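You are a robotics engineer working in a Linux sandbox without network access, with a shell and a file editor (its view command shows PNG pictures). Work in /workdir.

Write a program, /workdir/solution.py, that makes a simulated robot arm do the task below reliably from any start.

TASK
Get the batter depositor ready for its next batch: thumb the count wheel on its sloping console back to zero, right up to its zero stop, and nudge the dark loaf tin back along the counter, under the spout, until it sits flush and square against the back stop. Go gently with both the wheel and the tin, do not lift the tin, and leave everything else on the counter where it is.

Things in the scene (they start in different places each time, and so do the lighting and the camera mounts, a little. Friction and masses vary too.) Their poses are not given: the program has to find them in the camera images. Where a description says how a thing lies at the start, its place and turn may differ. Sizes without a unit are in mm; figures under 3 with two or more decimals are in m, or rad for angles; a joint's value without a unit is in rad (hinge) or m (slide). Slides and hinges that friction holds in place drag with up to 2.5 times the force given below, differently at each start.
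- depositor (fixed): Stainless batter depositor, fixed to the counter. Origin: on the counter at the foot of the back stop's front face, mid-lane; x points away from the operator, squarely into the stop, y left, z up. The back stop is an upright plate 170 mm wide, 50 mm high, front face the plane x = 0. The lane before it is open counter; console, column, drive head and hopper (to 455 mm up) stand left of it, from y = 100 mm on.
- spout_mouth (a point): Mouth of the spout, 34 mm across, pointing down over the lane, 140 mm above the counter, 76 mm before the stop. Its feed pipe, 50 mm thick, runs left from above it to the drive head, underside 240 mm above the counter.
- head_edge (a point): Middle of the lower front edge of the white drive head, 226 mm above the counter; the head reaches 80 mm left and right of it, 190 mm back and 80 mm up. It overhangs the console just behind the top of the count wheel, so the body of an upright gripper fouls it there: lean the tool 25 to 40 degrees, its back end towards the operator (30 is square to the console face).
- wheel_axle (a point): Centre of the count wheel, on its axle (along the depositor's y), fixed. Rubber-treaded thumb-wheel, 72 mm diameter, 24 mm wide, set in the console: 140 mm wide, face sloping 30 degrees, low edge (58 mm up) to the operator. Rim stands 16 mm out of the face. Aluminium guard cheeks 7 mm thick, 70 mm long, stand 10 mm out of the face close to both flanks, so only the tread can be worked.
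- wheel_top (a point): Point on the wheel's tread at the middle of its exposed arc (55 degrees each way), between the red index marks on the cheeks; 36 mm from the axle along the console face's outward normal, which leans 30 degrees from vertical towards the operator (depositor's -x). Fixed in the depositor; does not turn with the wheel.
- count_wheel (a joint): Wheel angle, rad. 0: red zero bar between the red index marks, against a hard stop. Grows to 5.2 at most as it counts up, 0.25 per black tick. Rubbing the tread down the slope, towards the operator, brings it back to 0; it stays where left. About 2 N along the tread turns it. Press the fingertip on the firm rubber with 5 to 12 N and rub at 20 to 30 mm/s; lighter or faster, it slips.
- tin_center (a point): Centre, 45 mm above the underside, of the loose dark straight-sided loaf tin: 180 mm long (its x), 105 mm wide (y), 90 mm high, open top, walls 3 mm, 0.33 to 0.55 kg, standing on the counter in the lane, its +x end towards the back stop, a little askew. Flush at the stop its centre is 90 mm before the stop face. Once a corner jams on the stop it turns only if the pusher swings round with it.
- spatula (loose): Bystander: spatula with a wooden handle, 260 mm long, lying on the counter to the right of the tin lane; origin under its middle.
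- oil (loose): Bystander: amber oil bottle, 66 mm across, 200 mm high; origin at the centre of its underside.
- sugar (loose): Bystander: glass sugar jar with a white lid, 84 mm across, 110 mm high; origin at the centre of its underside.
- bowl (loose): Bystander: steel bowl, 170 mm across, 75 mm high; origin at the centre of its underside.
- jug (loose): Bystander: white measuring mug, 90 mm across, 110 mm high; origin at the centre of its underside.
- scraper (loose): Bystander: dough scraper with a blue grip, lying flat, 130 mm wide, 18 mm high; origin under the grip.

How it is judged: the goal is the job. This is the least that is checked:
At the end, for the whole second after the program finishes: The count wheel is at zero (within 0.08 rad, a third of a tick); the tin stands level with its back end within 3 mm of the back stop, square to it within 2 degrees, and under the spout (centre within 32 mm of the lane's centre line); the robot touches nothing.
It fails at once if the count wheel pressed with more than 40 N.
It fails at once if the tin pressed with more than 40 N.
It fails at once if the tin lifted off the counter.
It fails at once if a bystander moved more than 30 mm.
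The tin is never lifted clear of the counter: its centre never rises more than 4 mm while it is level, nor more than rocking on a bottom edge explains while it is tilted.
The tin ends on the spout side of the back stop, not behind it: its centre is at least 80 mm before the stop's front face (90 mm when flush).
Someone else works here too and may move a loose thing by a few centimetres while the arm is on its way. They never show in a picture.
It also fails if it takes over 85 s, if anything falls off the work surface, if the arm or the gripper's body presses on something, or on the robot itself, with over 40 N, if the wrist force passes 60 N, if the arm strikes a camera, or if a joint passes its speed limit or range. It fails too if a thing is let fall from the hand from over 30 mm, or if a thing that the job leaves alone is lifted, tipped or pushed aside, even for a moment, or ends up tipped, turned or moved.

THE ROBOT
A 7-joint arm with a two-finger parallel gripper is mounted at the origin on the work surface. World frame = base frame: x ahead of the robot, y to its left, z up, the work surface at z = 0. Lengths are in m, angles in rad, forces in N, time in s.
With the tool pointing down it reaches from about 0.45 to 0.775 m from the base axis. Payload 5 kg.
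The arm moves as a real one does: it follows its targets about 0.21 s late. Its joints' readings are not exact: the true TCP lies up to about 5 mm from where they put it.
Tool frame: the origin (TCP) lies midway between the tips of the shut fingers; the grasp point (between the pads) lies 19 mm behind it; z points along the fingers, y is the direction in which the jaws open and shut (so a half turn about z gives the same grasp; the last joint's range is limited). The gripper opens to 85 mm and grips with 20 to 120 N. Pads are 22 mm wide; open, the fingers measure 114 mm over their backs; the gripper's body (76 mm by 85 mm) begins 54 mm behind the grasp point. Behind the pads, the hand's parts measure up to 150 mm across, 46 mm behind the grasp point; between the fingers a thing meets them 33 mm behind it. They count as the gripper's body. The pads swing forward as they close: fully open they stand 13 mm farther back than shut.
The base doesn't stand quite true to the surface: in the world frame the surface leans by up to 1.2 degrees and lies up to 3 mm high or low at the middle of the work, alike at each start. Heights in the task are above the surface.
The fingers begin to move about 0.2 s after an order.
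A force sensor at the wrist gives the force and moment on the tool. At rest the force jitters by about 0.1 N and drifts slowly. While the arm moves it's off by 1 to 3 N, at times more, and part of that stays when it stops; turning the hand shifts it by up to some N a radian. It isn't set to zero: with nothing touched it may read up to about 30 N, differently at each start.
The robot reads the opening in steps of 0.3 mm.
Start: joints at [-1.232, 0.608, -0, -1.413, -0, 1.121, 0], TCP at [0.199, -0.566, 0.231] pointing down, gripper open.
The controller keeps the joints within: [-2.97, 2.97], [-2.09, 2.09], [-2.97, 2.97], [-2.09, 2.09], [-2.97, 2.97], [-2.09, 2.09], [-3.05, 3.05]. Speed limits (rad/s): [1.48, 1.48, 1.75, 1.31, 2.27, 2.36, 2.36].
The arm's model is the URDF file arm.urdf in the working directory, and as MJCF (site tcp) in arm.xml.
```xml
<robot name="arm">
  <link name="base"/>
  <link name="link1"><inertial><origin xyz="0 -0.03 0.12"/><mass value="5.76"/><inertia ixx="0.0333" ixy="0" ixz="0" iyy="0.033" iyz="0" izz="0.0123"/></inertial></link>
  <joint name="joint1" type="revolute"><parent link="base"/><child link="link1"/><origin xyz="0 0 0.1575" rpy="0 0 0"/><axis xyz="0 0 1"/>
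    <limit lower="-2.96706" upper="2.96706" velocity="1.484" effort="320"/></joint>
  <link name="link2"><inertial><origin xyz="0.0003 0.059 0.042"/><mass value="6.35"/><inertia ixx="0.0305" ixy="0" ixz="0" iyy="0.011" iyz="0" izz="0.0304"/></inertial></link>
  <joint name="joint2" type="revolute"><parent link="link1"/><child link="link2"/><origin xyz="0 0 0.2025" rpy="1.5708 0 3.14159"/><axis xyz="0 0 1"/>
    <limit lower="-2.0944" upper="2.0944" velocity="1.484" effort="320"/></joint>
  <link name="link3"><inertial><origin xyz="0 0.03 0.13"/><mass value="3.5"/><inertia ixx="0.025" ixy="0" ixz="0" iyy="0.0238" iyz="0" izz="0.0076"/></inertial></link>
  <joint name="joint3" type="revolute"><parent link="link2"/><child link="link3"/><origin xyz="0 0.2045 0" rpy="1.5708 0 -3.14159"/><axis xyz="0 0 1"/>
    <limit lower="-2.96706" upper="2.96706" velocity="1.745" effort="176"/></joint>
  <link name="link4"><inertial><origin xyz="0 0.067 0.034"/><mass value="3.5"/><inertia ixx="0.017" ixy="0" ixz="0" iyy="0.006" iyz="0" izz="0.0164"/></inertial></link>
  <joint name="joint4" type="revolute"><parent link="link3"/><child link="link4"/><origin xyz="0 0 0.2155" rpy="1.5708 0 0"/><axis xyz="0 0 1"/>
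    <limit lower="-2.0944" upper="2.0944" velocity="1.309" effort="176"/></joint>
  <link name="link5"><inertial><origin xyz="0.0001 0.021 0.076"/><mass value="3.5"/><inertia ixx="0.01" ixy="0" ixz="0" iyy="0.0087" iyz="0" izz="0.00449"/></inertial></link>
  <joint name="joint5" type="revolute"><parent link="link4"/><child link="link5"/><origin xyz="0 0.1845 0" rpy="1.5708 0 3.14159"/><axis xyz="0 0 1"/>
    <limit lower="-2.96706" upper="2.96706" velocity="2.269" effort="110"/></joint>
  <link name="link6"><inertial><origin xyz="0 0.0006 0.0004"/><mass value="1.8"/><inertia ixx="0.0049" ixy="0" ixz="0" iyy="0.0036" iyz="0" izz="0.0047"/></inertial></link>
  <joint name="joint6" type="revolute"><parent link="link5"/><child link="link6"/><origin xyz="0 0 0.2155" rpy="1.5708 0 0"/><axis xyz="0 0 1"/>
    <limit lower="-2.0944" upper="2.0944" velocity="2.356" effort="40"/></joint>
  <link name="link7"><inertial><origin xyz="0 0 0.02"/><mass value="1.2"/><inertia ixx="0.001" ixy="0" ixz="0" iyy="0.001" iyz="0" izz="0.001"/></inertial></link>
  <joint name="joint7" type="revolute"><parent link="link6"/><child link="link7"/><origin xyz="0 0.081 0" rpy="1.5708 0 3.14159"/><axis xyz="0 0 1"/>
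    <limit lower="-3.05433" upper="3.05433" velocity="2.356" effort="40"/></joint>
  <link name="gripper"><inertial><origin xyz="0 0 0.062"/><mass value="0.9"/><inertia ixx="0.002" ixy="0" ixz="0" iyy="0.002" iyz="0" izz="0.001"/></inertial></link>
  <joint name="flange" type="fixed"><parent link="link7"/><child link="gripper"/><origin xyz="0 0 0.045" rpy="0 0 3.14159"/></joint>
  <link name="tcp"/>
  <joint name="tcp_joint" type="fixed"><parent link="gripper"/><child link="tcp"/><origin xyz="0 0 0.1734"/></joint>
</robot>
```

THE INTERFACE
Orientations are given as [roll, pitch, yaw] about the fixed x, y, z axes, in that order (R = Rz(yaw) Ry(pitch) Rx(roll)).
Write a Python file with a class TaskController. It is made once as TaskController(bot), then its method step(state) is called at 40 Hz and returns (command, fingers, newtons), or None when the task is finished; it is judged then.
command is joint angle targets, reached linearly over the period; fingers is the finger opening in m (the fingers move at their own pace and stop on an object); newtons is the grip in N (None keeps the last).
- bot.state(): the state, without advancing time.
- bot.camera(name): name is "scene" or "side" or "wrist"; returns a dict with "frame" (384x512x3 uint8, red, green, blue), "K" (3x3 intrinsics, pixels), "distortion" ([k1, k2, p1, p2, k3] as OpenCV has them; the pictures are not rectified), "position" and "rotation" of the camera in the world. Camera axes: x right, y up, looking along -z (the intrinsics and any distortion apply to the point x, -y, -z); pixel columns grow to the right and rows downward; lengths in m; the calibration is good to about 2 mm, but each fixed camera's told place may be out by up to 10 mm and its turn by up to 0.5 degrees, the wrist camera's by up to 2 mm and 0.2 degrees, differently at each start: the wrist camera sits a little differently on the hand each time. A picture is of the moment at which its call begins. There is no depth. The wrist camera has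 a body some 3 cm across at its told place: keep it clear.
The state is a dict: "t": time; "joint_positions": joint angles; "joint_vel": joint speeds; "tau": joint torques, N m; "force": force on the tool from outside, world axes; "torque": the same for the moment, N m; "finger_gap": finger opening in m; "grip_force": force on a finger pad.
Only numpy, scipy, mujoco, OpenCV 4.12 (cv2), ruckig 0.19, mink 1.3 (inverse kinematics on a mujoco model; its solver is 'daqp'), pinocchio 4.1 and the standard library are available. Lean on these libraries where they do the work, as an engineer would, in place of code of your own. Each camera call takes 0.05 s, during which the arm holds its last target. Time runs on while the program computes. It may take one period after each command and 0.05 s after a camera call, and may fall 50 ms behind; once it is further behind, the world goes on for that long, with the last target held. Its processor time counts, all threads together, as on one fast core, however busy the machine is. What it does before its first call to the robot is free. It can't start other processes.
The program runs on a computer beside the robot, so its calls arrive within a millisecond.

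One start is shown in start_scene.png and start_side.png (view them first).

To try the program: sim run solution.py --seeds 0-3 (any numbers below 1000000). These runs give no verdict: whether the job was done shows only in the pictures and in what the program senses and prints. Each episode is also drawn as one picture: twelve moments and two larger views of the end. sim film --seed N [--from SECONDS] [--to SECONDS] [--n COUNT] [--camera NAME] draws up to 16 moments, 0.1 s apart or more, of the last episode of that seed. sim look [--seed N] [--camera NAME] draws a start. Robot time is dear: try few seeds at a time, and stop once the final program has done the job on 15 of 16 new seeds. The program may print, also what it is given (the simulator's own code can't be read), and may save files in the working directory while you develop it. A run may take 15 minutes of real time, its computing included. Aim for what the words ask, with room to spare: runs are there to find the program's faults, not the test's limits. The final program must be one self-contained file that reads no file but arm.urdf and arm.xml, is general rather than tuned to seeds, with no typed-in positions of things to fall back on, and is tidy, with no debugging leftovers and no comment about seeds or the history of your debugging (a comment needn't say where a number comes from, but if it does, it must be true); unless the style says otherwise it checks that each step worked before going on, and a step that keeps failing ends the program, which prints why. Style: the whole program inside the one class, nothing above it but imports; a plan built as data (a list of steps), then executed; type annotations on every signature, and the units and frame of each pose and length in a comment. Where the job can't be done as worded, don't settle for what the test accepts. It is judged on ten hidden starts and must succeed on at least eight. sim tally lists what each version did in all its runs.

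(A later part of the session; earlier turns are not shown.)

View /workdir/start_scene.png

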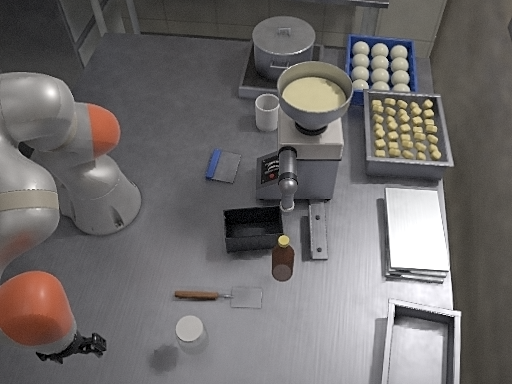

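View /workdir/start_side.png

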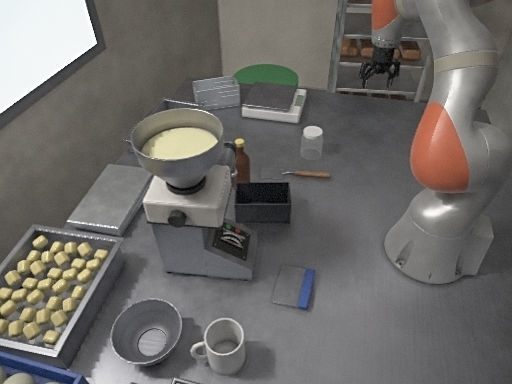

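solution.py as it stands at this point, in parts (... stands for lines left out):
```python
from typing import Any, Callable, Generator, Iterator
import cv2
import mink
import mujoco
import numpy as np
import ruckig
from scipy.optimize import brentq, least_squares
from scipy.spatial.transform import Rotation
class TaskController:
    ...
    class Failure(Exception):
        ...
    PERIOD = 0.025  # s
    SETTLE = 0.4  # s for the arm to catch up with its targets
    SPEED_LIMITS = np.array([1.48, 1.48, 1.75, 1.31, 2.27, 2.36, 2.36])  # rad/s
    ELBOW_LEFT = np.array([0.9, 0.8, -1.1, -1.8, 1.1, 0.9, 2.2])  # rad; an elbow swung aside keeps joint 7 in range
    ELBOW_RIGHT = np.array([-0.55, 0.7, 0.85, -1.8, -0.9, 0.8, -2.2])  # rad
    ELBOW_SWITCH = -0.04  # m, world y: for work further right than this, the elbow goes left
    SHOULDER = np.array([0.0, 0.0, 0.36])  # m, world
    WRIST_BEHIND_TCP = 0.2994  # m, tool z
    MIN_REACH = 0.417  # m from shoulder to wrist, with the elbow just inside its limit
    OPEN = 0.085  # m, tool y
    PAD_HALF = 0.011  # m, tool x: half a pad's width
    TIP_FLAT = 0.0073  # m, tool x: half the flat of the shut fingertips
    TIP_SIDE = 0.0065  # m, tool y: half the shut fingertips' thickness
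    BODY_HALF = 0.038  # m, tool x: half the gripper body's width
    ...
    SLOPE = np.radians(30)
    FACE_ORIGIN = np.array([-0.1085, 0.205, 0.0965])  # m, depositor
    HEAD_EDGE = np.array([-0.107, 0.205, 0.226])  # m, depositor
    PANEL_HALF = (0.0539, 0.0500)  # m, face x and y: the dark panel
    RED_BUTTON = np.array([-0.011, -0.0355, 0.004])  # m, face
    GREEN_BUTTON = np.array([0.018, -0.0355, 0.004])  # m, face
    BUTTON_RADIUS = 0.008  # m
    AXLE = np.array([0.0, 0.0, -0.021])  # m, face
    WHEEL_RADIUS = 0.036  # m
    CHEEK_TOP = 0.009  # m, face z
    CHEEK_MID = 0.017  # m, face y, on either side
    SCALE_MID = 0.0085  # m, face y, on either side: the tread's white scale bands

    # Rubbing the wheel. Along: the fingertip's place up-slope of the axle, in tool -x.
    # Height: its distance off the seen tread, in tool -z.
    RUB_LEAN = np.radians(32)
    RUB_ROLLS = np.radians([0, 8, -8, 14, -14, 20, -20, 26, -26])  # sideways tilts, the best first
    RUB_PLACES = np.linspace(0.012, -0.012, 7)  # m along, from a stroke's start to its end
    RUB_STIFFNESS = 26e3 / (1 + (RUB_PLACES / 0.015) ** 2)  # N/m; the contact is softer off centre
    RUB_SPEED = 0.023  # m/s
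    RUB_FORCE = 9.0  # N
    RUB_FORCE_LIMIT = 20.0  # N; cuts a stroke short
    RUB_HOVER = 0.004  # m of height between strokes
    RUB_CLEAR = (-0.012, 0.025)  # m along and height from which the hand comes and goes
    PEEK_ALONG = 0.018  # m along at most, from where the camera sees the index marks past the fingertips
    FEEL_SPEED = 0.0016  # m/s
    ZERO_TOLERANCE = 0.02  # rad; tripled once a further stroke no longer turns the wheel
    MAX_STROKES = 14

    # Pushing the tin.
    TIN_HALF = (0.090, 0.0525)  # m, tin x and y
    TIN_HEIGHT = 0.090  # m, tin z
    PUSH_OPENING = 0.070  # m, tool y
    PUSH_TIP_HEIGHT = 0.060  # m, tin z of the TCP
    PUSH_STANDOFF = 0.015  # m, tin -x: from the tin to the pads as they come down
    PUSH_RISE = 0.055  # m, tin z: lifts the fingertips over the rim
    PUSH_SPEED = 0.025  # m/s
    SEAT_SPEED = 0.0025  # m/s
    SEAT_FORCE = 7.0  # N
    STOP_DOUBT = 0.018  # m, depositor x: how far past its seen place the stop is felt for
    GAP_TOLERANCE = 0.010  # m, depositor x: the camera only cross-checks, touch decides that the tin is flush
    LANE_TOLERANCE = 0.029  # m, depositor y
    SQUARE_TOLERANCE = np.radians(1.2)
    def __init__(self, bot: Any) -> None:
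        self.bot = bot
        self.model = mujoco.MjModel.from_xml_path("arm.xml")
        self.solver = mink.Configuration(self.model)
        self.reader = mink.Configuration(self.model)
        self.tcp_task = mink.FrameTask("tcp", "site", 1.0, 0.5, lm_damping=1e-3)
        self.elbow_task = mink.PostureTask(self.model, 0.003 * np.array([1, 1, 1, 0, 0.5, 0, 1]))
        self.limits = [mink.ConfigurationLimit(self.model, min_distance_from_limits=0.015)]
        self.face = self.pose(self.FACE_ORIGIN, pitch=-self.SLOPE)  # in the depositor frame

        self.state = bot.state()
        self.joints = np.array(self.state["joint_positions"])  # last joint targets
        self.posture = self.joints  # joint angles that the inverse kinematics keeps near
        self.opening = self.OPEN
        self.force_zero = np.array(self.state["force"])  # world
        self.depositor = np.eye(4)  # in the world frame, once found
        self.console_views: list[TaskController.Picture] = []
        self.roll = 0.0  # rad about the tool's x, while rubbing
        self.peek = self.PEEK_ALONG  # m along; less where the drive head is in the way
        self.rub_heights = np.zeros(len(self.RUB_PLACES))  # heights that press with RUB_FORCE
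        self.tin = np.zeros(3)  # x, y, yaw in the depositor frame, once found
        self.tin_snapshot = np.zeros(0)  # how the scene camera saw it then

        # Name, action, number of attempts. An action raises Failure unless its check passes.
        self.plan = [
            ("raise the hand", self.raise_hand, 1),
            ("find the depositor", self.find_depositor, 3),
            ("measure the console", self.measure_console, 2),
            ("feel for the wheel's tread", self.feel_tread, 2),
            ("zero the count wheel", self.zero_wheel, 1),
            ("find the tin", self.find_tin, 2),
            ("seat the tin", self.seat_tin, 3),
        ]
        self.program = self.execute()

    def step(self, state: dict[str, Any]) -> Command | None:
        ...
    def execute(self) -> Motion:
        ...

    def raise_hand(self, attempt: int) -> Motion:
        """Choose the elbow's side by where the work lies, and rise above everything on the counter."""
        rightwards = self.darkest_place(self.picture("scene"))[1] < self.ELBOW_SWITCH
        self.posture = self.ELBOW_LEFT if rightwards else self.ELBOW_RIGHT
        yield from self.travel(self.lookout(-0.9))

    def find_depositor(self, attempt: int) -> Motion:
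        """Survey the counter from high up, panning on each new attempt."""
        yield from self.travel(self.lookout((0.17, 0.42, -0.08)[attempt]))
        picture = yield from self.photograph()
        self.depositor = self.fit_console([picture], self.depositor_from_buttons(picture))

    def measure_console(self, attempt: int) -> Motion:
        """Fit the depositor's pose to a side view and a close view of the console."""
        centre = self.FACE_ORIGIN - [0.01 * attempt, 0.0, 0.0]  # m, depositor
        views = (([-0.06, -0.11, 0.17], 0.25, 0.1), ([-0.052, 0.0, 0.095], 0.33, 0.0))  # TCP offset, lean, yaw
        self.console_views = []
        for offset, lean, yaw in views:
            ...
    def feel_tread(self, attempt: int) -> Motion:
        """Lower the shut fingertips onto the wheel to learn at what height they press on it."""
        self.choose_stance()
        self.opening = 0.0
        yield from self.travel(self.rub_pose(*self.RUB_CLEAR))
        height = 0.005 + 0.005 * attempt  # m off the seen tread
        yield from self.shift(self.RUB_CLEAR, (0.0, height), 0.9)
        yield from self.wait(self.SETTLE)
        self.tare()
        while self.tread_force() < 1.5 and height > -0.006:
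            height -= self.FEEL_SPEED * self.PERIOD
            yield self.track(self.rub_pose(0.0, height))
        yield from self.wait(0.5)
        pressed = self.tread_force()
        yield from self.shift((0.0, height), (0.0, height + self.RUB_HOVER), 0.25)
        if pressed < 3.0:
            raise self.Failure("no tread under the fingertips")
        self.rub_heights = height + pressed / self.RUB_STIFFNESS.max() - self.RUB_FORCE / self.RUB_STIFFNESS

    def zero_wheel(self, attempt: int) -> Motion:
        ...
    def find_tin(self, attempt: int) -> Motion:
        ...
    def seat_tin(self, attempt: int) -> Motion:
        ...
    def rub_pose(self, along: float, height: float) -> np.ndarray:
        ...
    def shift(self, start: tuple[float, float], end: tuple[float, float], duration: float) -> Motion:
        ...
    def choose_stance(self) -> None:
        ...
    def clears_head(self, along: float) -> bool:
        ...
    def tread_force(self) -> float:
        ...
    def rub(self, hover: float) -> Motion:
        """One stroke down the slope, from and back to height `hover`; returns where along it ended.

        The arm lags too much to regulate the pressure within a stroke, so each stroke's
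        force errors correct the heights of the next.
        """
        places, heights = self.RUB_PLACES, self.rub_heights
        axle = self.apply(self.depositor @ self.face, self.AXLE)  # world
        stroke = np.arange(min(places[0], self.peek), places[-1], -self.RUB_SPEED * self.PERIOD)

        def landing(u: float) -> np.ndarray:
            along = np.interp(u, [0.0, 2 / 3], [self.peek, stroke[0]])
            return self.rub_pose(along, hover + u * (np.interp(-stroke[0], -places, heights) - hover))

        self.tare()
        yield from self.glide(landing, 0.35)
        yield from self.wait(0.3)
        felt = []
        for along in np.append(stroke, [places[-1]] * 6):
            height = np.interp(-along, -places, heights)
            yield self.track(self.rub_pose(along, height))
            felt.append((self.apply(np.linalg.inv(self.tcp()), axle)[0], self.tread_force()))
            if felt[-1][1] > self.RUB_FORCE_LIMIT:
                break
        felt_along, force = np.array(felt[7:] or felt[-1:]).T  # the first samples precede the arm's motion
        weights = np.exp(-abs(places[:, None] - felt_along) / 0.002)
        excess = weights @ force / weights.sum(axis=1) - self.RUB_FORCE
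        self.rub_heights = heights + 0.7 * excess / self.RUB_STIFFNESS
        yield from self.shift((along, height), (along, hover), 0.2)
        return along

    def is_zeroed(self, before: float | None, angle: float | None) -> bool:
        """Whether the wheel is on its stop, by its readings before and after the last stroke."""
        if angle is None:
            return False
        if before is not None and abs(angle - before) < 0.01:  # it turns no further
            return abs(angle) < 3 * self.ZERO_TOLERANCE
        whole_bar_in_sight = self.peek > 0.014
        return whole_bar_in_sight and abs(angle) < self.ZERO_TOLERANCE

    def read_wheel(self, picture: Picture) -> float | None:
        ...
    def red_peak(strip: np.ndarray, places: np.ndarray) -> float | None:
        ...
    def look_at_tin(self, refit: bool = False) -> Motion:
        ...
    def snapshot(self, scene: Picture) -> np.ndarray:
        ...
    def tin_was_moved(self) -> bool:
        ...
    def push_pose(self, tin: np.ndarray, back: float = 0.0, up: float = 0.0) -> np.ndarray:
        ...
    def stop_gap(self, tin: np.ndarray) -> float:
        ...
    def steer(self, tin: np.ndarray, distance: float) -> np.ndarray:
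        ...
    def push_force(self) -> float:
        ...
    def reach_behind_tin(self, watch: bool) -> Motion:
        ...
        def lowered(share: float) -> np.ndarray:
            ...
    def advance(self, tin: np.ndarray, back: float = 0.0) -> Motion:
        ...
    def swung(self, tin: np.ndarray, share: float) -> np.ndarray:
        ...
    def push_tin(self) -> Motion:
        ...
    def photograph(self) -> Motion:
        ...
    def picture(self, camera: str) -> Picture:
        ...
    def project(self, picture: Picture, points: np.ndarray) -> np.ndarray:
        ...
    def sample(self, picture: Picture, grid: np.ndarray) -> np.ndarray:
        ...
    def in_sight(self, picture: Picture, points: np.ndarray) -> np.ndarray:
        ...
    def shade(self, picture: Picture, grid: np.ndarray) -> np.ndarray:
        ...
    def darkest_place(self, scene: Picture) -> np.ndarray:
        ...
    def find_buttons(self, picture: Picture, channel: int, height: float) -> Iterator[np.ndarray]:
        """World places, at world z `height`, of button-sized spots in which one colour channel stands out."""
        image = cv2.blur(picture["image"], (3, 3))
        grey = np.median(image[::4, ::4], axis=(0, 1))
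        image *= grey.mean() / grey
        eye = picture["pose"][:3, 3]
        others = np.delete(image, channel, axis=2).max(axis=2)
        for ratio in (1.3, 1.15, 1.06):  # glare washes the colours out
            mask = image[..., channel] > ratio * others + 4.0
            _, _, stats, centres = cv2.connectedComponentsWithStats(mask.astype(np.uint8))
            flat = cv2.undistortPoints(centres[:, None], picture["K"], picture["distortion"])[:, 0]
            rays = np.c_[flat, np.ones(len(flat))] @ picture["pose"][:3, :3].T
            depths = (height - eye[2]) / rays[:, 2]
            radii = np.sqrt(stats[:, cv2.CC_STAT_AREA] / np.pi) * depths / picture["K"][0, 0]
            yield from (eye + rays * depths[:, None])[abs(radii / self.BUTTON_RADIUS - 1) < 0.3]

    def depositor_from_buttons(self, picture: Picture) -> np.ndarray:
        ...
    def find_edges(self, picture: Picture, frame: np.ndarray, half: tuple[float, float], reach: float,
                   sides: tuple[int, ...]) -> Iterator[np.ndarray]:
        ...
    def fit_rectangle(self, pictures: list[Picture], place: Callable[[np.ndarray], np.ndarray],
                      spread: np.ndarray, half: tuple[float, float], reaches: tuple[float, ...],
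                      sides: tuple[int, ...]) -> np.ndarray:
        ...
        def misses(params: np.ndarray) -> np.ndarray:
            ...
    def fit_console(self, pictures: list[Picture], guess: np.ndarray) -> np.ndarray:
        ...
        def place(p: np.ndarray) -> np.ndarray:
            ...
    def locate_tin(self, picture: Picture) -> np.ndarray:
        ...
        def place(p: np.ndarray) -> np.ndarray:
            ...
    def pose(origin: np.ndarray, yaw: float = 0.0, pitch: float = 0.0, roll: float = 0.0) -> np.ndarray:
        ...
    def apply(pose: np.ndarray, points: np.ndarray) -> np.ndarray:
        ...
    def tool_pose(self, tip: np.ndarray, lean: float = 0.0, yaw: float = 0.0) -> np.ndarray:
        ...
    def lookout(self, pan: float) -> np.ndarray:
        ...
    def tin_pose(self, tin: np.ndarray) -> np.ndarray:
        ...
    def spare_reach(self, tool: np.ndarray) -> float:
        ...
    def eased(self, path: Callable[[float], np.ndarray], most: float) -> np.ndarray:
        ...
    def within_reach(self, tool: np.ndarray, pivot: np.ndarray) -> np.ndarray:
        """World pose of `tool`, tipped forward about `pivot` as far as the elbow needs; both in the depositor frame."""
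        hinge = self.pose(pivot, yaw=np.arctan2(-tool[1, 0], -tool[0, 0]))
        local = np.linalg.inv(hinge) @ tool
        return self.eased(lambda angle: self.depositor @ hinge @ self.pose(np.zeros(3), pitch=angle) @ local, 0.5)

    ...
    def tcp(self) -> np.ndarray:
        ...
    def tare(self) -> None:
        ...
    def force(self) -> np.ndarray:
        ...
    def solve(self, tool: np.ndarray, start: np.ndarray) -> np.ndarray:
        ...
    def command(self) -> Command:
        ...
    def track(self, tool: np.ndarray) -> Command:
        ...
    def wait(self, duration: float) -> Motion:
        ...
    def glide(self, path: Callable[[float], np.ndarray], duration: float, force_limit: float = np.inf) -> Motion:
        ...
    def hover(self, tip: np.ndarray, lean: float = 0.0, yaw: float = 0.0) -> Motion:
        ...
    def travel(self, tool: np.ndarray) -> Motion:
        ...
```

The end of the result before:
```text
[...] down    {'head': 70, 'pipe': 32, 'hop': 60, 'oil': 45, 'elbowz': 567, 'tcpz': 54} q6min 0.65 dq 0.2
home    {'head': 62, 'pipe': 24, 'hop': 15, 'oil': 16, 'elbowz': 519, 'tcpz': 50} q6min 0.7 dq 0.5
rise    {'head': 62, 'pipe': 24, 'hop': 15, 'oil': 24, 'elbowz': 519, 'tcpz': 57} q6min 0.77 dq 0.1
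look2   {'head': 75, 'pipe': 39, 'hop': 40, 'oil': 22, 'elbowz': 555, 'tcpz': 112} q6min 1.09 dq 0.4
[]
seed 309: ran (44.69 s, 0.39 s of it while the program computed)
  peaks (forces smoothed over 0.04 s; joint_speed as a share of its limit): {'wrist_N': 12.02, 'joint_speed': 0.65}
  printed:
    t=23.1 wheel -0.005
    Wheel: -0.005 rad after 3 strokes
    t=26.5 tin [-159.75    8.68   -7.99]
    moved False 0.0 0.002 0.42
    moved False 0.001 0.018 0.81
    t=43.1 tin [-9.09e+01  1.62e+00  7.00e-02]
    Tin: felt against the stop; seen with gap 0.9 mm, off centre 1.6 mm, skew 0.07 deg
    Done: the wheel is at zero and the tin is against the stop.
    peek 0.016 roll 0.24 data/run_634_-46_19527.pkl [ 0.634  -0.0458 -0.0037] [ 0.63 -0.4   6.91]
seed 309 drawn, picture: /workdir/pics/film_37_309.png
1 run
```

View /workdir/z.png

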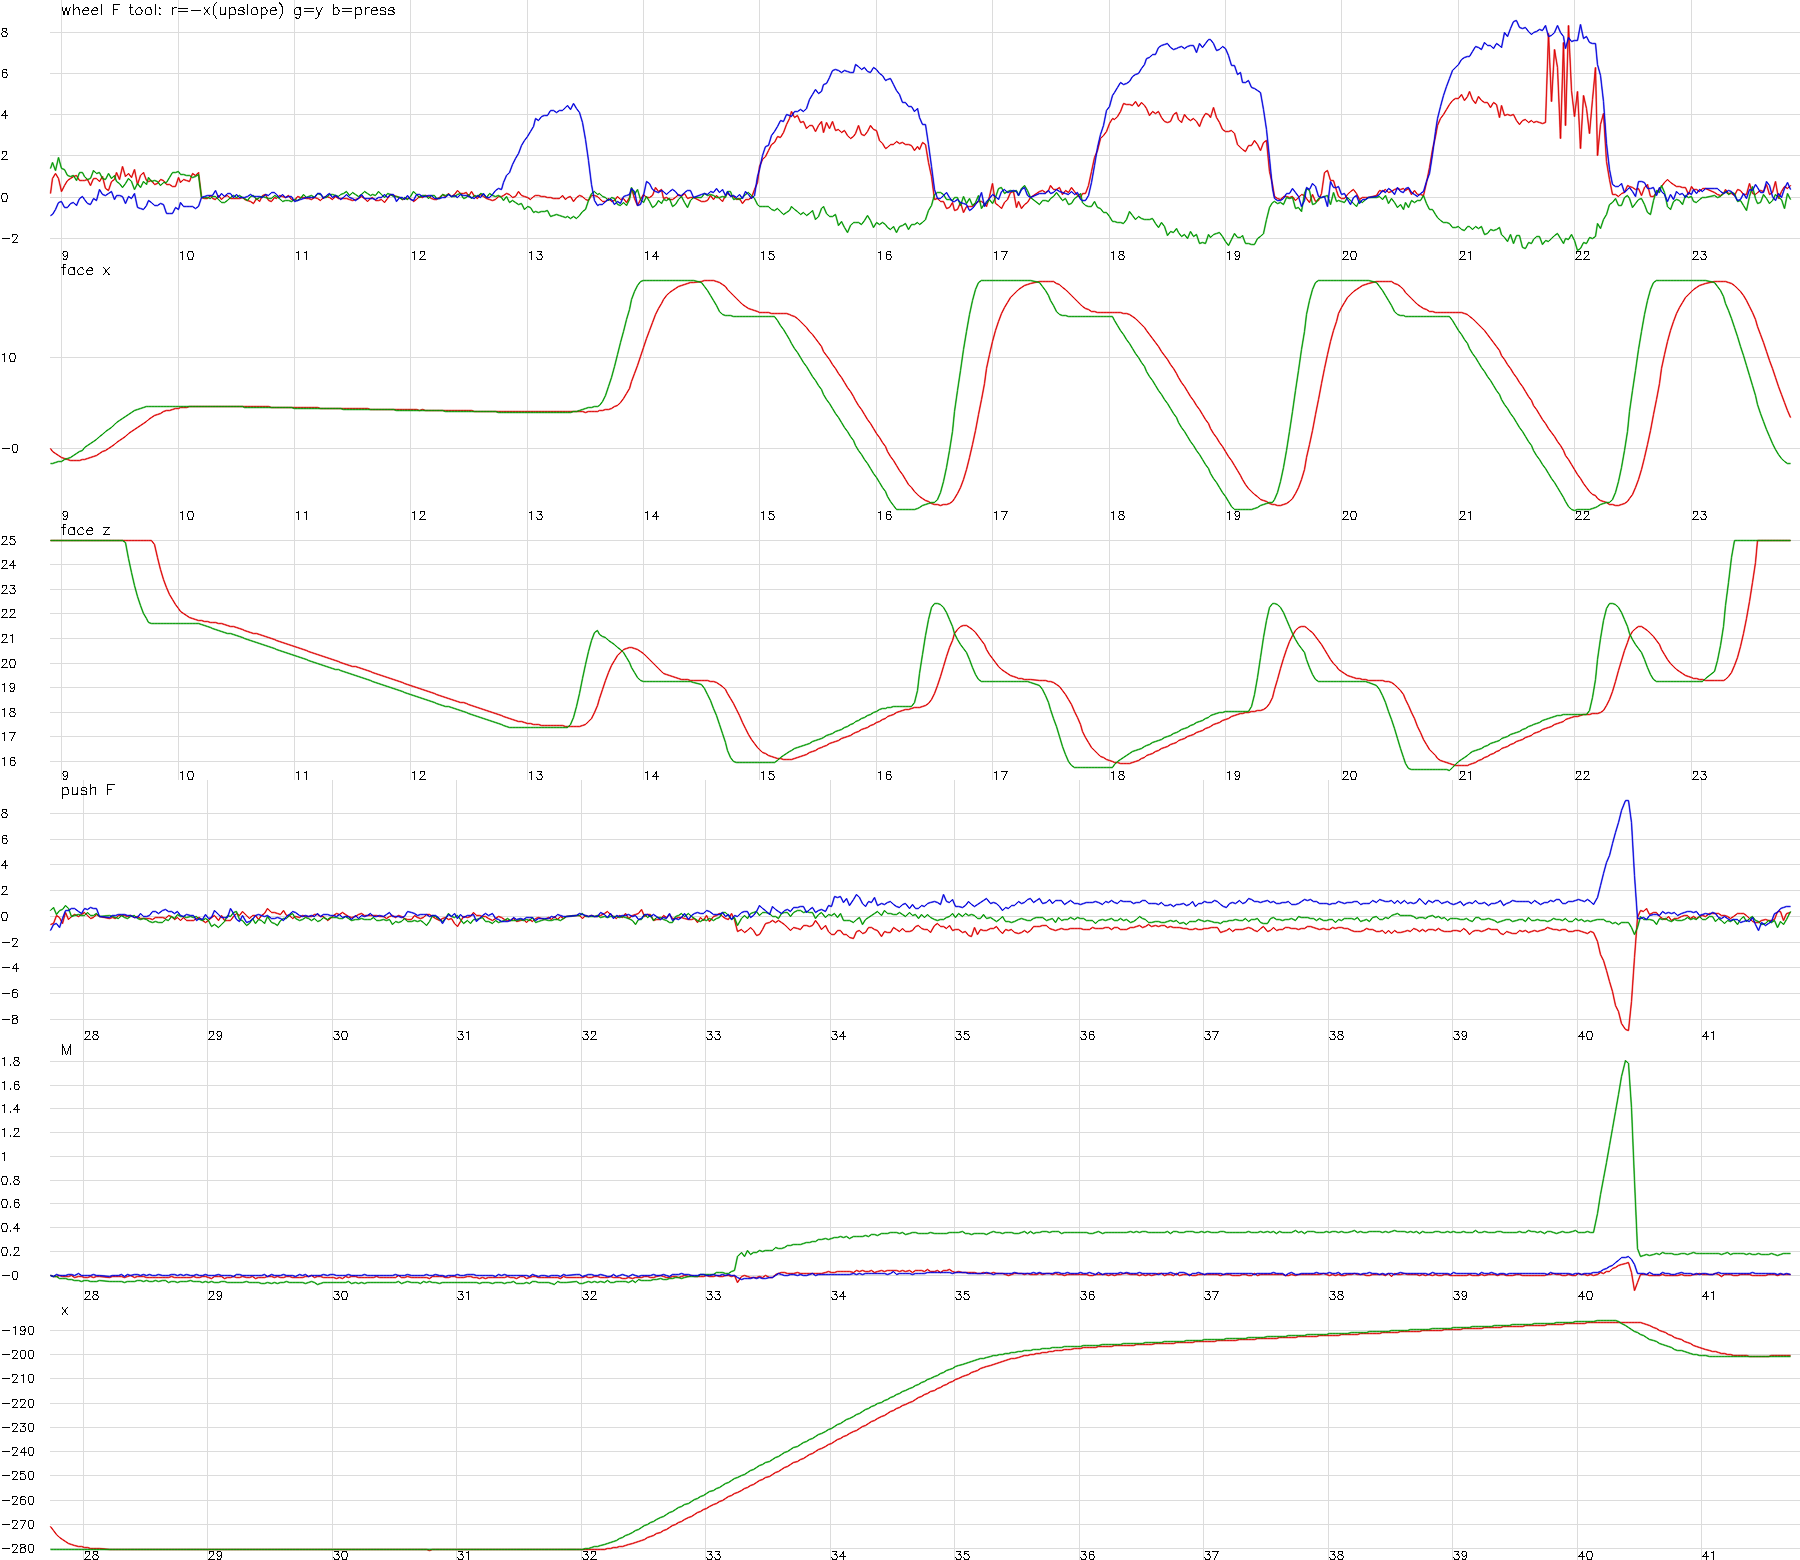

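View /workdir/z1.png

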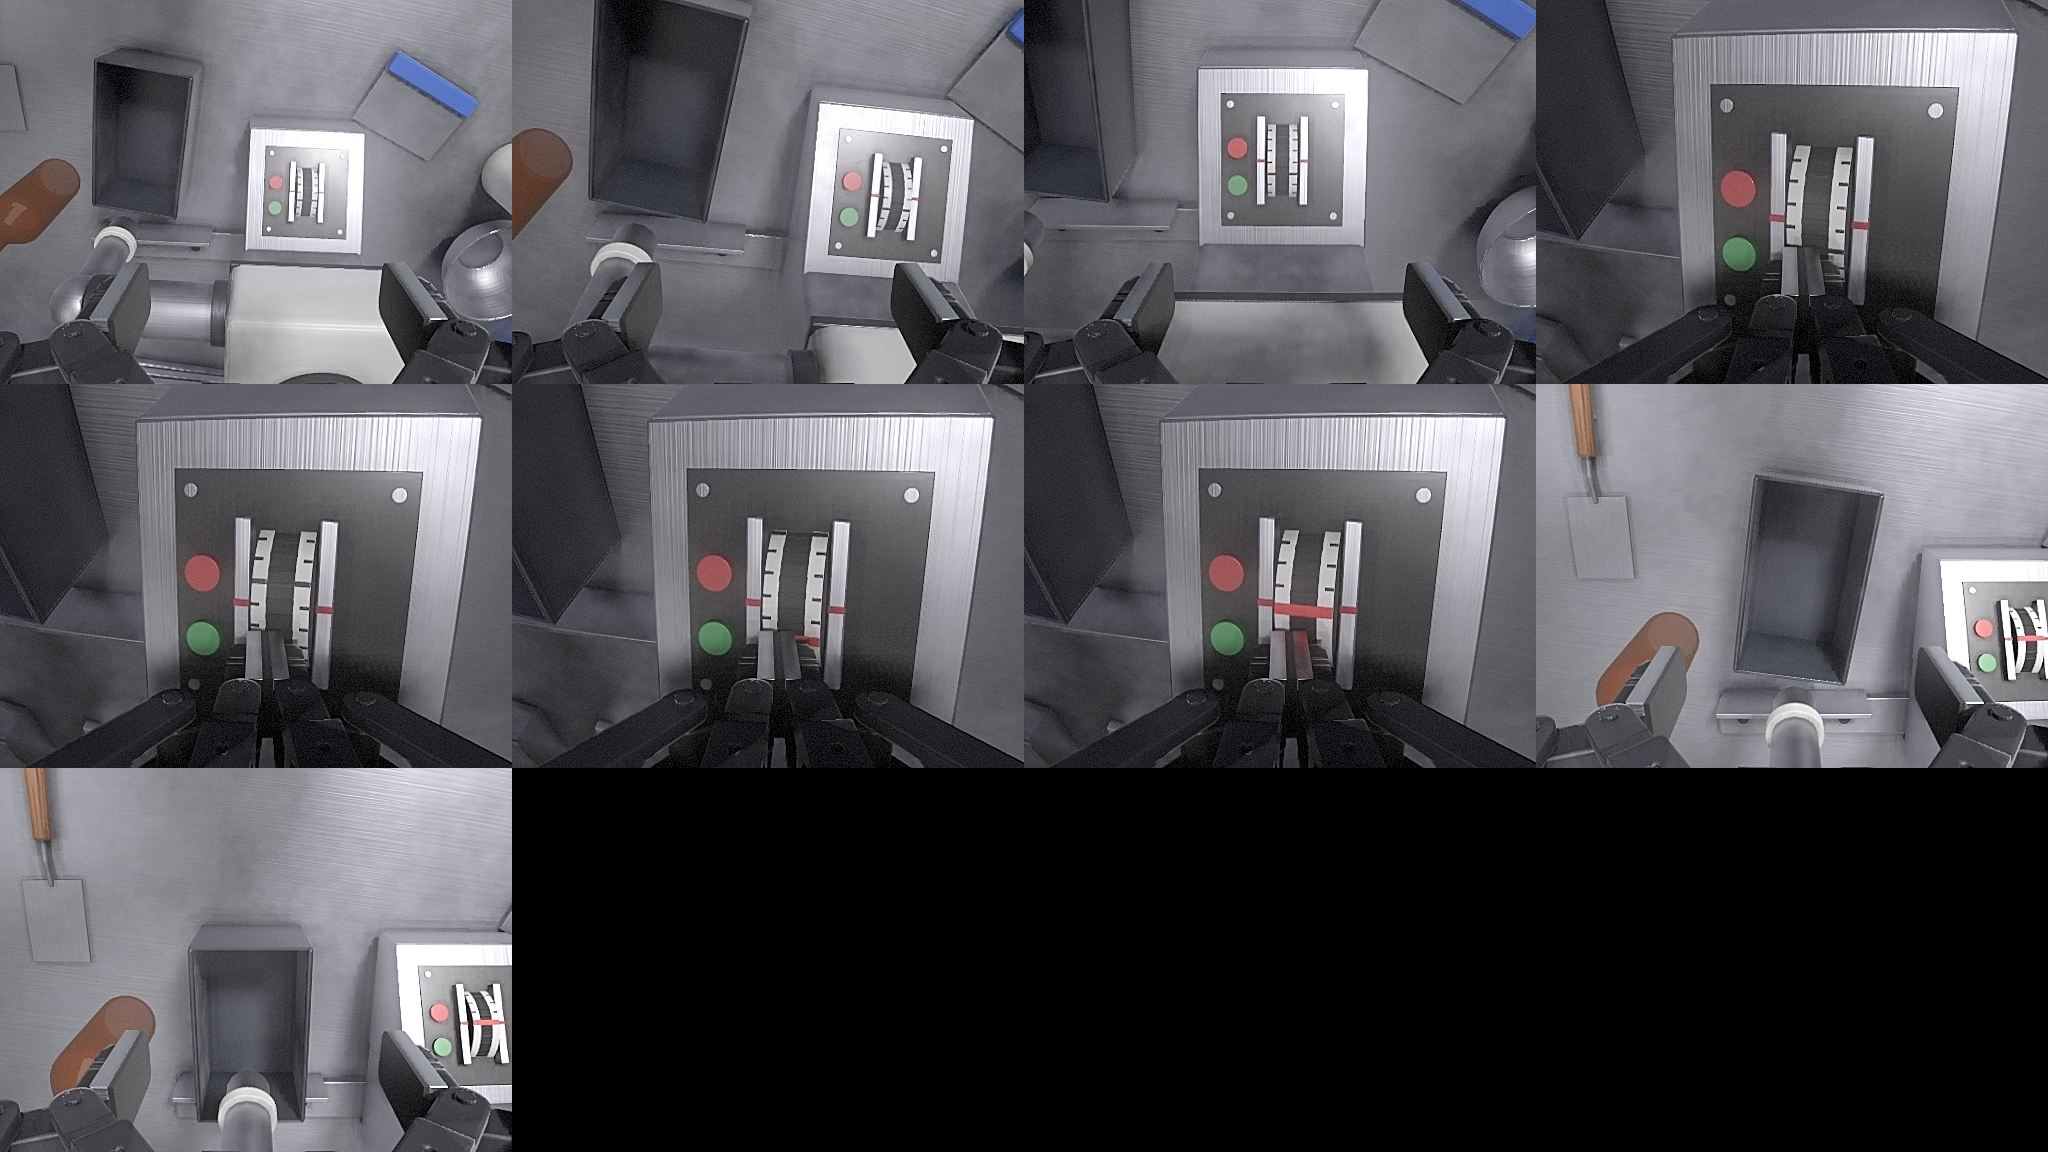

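```bash
cd /workdir; python - <<'E'
s=open('solution.py').read()
def rep(a,b):
    global s
    assert a in s,a
    s=s.replace(a,b)
rep("    SETTLE =","    LAG = 0.21  # s by which the arm trails its targets\n    SETTLE =")
rep("    RUB_STIFFNESS = 26e3 / (1 + (RUB_PLACES / 0.015) ** 2)  # N/m; the contact is softer off centre\n","    RUB_GIVE = (1 + (RUB_PLACES / 0.015) ** 2) / 26e3  # m/N of a flat tip, which is softer off centre\n")
rep("    FEEL_SPEED = 0.0016  # m/s\n","    FEEL_SPEED = 0.0016  # m/s\n    FEEL_FORCE = 1.5  # N\n")
rep("        self.rub_heights = np.zeros","        self.rub_give = self.RUB_GIVE  # m/N\n        self.rub_heights = np.zeros")
rep("self.tread_force() < 1.5 and","self.tread_force() < self.FEEL_FORCE and")
rep("if pressed < 3.0:","if pressed < self.FEEL_FORCE + 1.0:")
rep("        self.rub_heights = height + pressed / self.RUB_STIFFNESS.max() - self.RUB_FORCE / self.RUB_STIFFNESS\n",
"""        give = self.FEEL_SPEED * self.LAG / (pressed - self.FEEL_FORCE)  # m/N, from the arm's run-on
        self.rub_give = self.RUB_GIVE + np.clip(give - self.RUB_GIVE.min(), 0.0, 1e-4)  # a rolled tip is softer
        self.rub_heights = height + pressed * self.rub_give.min() - self.RUB_FORCE * self.rub_give
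""")
rep("excess / self.RUB_STIFFNESS","excess * self.rub_give")
rep("@ local, 0.5)","@ local, 0.6)")
rep("to learn at what height they press on it.","to learn its height and how much the contact gives.")
open('solution.py','w').write(s)
E
for r in -26 26; do (cat solution.py dev/log_tail.py; echo "
B2=TaskController
class TaskController(B2):
    RUB_ROLLS=np.radians([$r])
    def __init__(s,bot):
        super().__init__(bot); s.plan=s.plan[:5]") > dev/roll.py; sim run dev/roll.py --seeds $([ $r = 26 ] && echo 214 || echo 223); python -m dev.an $(ls -t data/run*|head -1); cp z.png zr$r.png; done; python -c "
import cv2;cv2.imwrite('z.png',cv2.vconcat([cv2.imread(f'zr{r}.png')[:260] for r in (-26,26)]))"
```

View /workdir/z.png

```text
seed 223: ran (8.75 s)
  peaks (forces smoothed over 0.04 s; joint_speed as a share of its limit): {'wrist_N': 1.9, 'joint_speed': 0.65}
  printed:
    find the depositor, attempt 1: the console's buttons are not in sight
    find the depositor, attempt 2: the console's buttons are not in sight
    find the depositor, attempt 3: the console's buttons are not in sight
    Stopped: could not find the depositor.
    peek 0.018 roll 0.0 data/run_0_0_19563.pkl [0. 0. 0.] [0. 0. 0.]
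seed 223 drawn, picture: /workdir/pics/film_38_223.png
1 run
seed 214: ran (34.35 s)
  peaks (forces smoothed over 0.04 s; joint_speed as a share of its limit): {'wrist_N': 10.75, 'joint_speed': 0.65}
  printed:
    find the depositor, attempt 1: the console's buttons are not in sight
    t=32.3 wheel -0.012
    Wheel: -0.012 rad after 6 strokes
    Done: the wheel is at zero and the tin is against the stop.
    peek 0.018 roll 0.45 data/run_639_-70_19596.pkl [ 0.6393 -0.0702 -0.0065] [ 1.56 -0.2   7.53]
seed 214 drawn, picture: /workdir/pics/film_39_214.png
1 run
Traceback (most recent call last):
  File "/workdir/dev/an.py", line 23, in <module>
    a=plot([('wheel F tool: r=-x(upslope) g=y b=press',[(l['T'][:3,:3].T@l['F'])*[-1,1,-1] for l in L]),('face x',[[(Fi@l[k])[0,3]*1e3 for k in 'TC'] for l in L]),('face z',[[min((Fi@l[k])[2,3]*1e3,25) for k in 'TC'] for l in L])],t)
  File "/workdir/dev/an.py", line 12, in plot
    Y=np.array(Y).reshape(len(t),-1);im=np.full((H,W,3),255,'u1');lo,hi=Y.min(),Y.max()+1e-6
ValueError: cannot reshape array of size 0 into shape (0,newaxis)
```

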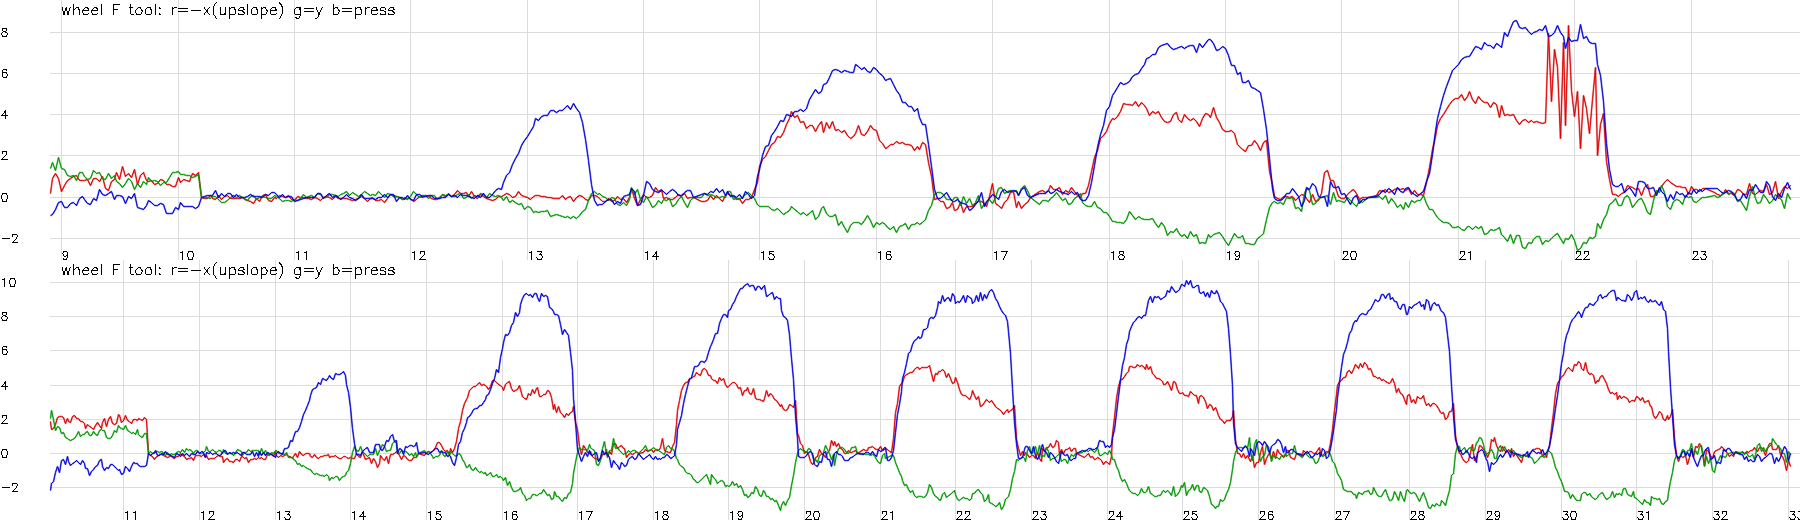

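```bash
cd /workdir; python -c "
from dev.an import *
I=[]
for f,n in (('data/run_0_0_19563.pkl',3),('data/run_639_-70_19596.pkl',3)):
    r=pickle.load(open(f,'rb'));s=mk();I.append(cv2.hconcat([p['image'] for p in r['P'][:n]]))
    for p in r['P'][:2]:
        p=dict(p,image=p['image'].astype('f4'));print(np.array(list(s.find_buttons(p,0,.0945))),np.array(list(s.find_buttons(p,1,.109))))
cv2.imwrite('z.png',cv2.resize(cv2.vconcat(I),None,fx=1.3,fy=1.3)[...,::-1])"
```

View /workdir/z.png

```text
[] [[ 0.5803 -0.0353  0.109 ]
 [ 0.5801 -0.0352  0.109 ]]
[] [[ 0.5781 -0.0344  0.109 ]
 [ 0.5781 -0.034   0.109 ]
 [ 0.5782 -0.0341  0.109 ]]
[] [[0.5248 0.0828 0.109 ]
 [0.5248 0.0828 0.109 ]]
[[0.4964 0.0807 0.0945]] [[0.5227 0.0835 0.109 ]
 [0.5225 0.0832 0.109 ]]
```

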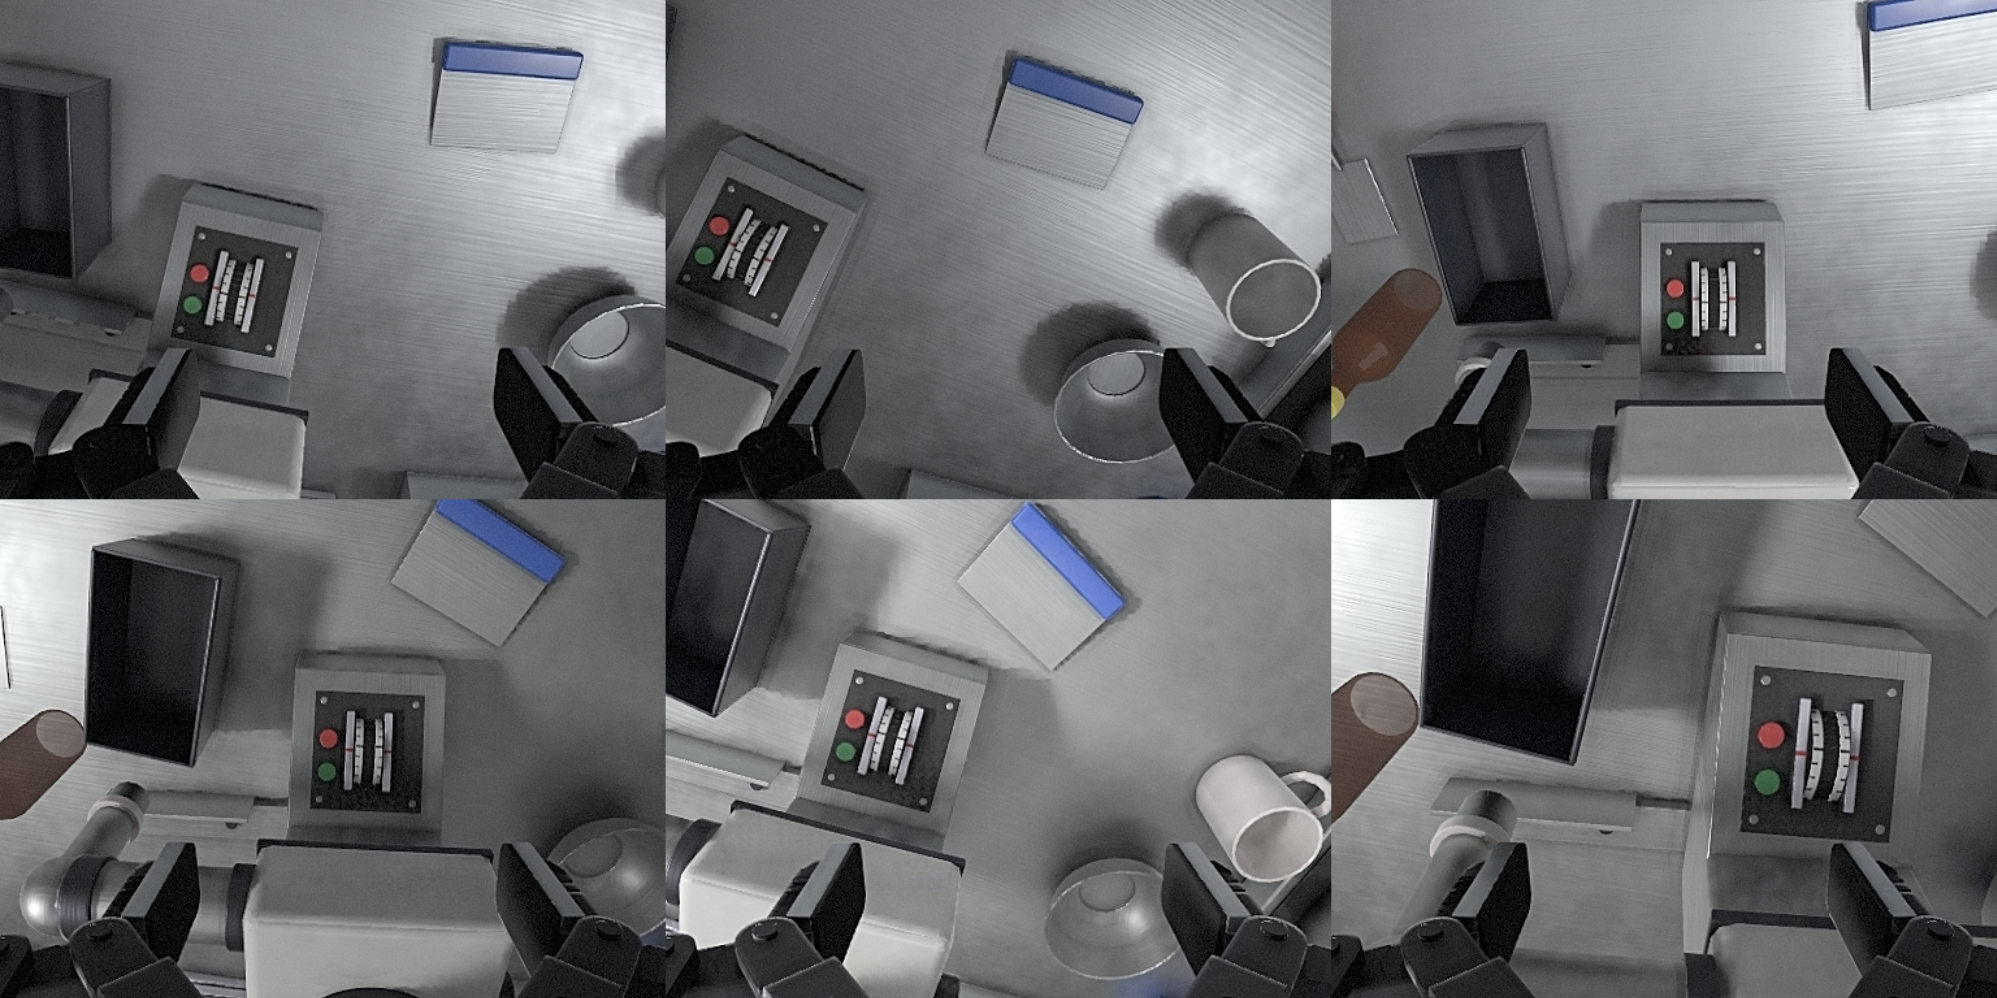

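```bash
cd /workdir; python - <<'E'
s=open('solution.py').read()
def rep(a,b):
    global s
    assert a in s,a
    s=s.replace(a,b)
rep("for ratio in (1.3, 1.15, 1.06):  # glare washes the colours out","for ratio in (2.0, 1.6, 1.3, 1.15, 1.06):  # from full colour to colour washed out by glare")
rep("self.BUTTON_RADIUS - 1) < 0.3]","self.BUTTON_RADIUS - 1.1) < 0.35]")
rep("""        whole_bar_in_sight = self.peek > 0.014
        return whole_bar_in_sight and""","""        square_view = self.peek > 0.014 and self.roll == 0.0
        return square_view and""")
open('solution.py','w').write(s)
E
cat > dev/bt.py <<'E'
from dev.an import *
n=bad=0;worst=np.zeros(2)
for f in sorted(glob.glob('data/run*')+glob.glob('data/cal*')):
    r=pickle.load(open(f,'rb'));s=mk()
    if 'cal' in f: P=r[:5]
    else:
        ph=lambda p:min(r['L'],key=lambda l:abs(l['t']-p['t']+.1))['ph'];P=[p for p in r['P'] if {'find_depositor','measure_console'}&set(ph(p))]
    for k,p in enumerate(P):
      for g,o in ((1,0),(.5,0),(1.4,0),(.8,40)):
        q=dict(p,image=np.clip(p['image'].astype('f4')*g+o,0,255));n+=1
        try:
            a=s.depositor_from_buttons(q);b=s.fit_console([q],a);e=show(np.linalg.inv(b@s.face)@a@s.face);worst=np.maximum(worst,[np.linalg.norm(e[:3]),abs(e[5])])
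        except s.Failure as e: bad+=1;print(f,k,g,o,e)
print(n,bad,worst)
E
python -m dev.bt; (cat solution.py dev/log_tail.py; echo "
B2=TaskController
class TaskController(B2):
    RUB_ROLLS=np.radians([-26])") > dev/roll.py; sim run dev/roll.py --seeds 223;  python -m dev.sm $(ls -t data/run*|head -1)
```

View /workdir/z.png

```text
data/run_632_-48_19359.pkl 0 1.4 0 the console's buttons are not in sight
252 1 [6.6288 5.38  ]
seed 223: ran (48.64 s, 0.42 s of it while the program computed)
  peaks (forces smoothed over 0.04 s; joint_speed as a share of its limit): {'wrist_N': 13.54, 'joint_speed': 0.65}
  printed:
    t=25.5 wheel 0.000
    t=28.4 wheel -0.001
    Wheel: -0.001 rad after 5 strokes
    t=32.0 tin [-169.52   -7.45    3.06]
    moved False 0.0 0.013 0.64
    moved False 0.0 0.011 0.66
    t=47.0 tin [-90.23  -1.93   0.19]
    Tin: felt against the stop; seen with gap 0.2 mm, off centre -1.9 mm, skew 0.19 deg
    Done: the wheel is at zero and the tin is against the stop.
    peek 0.018 roll -0.45 data/run_666_-210_19682.pkl [ 0.6659 -0.2097 -0.0043] [ 1.09 -0.35 -3.43]
seed 223 drawn, picture: /workdir/pics/film_40_223.png
1 run
data/run_666_-210_19682.pkl rubN [ 4.6  6.8  8.7 13.1] feel 4.1 -2.3 seat [-9.   1.6  6. ] x -0.2 cop -8.0 chg since t0 0.0
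```

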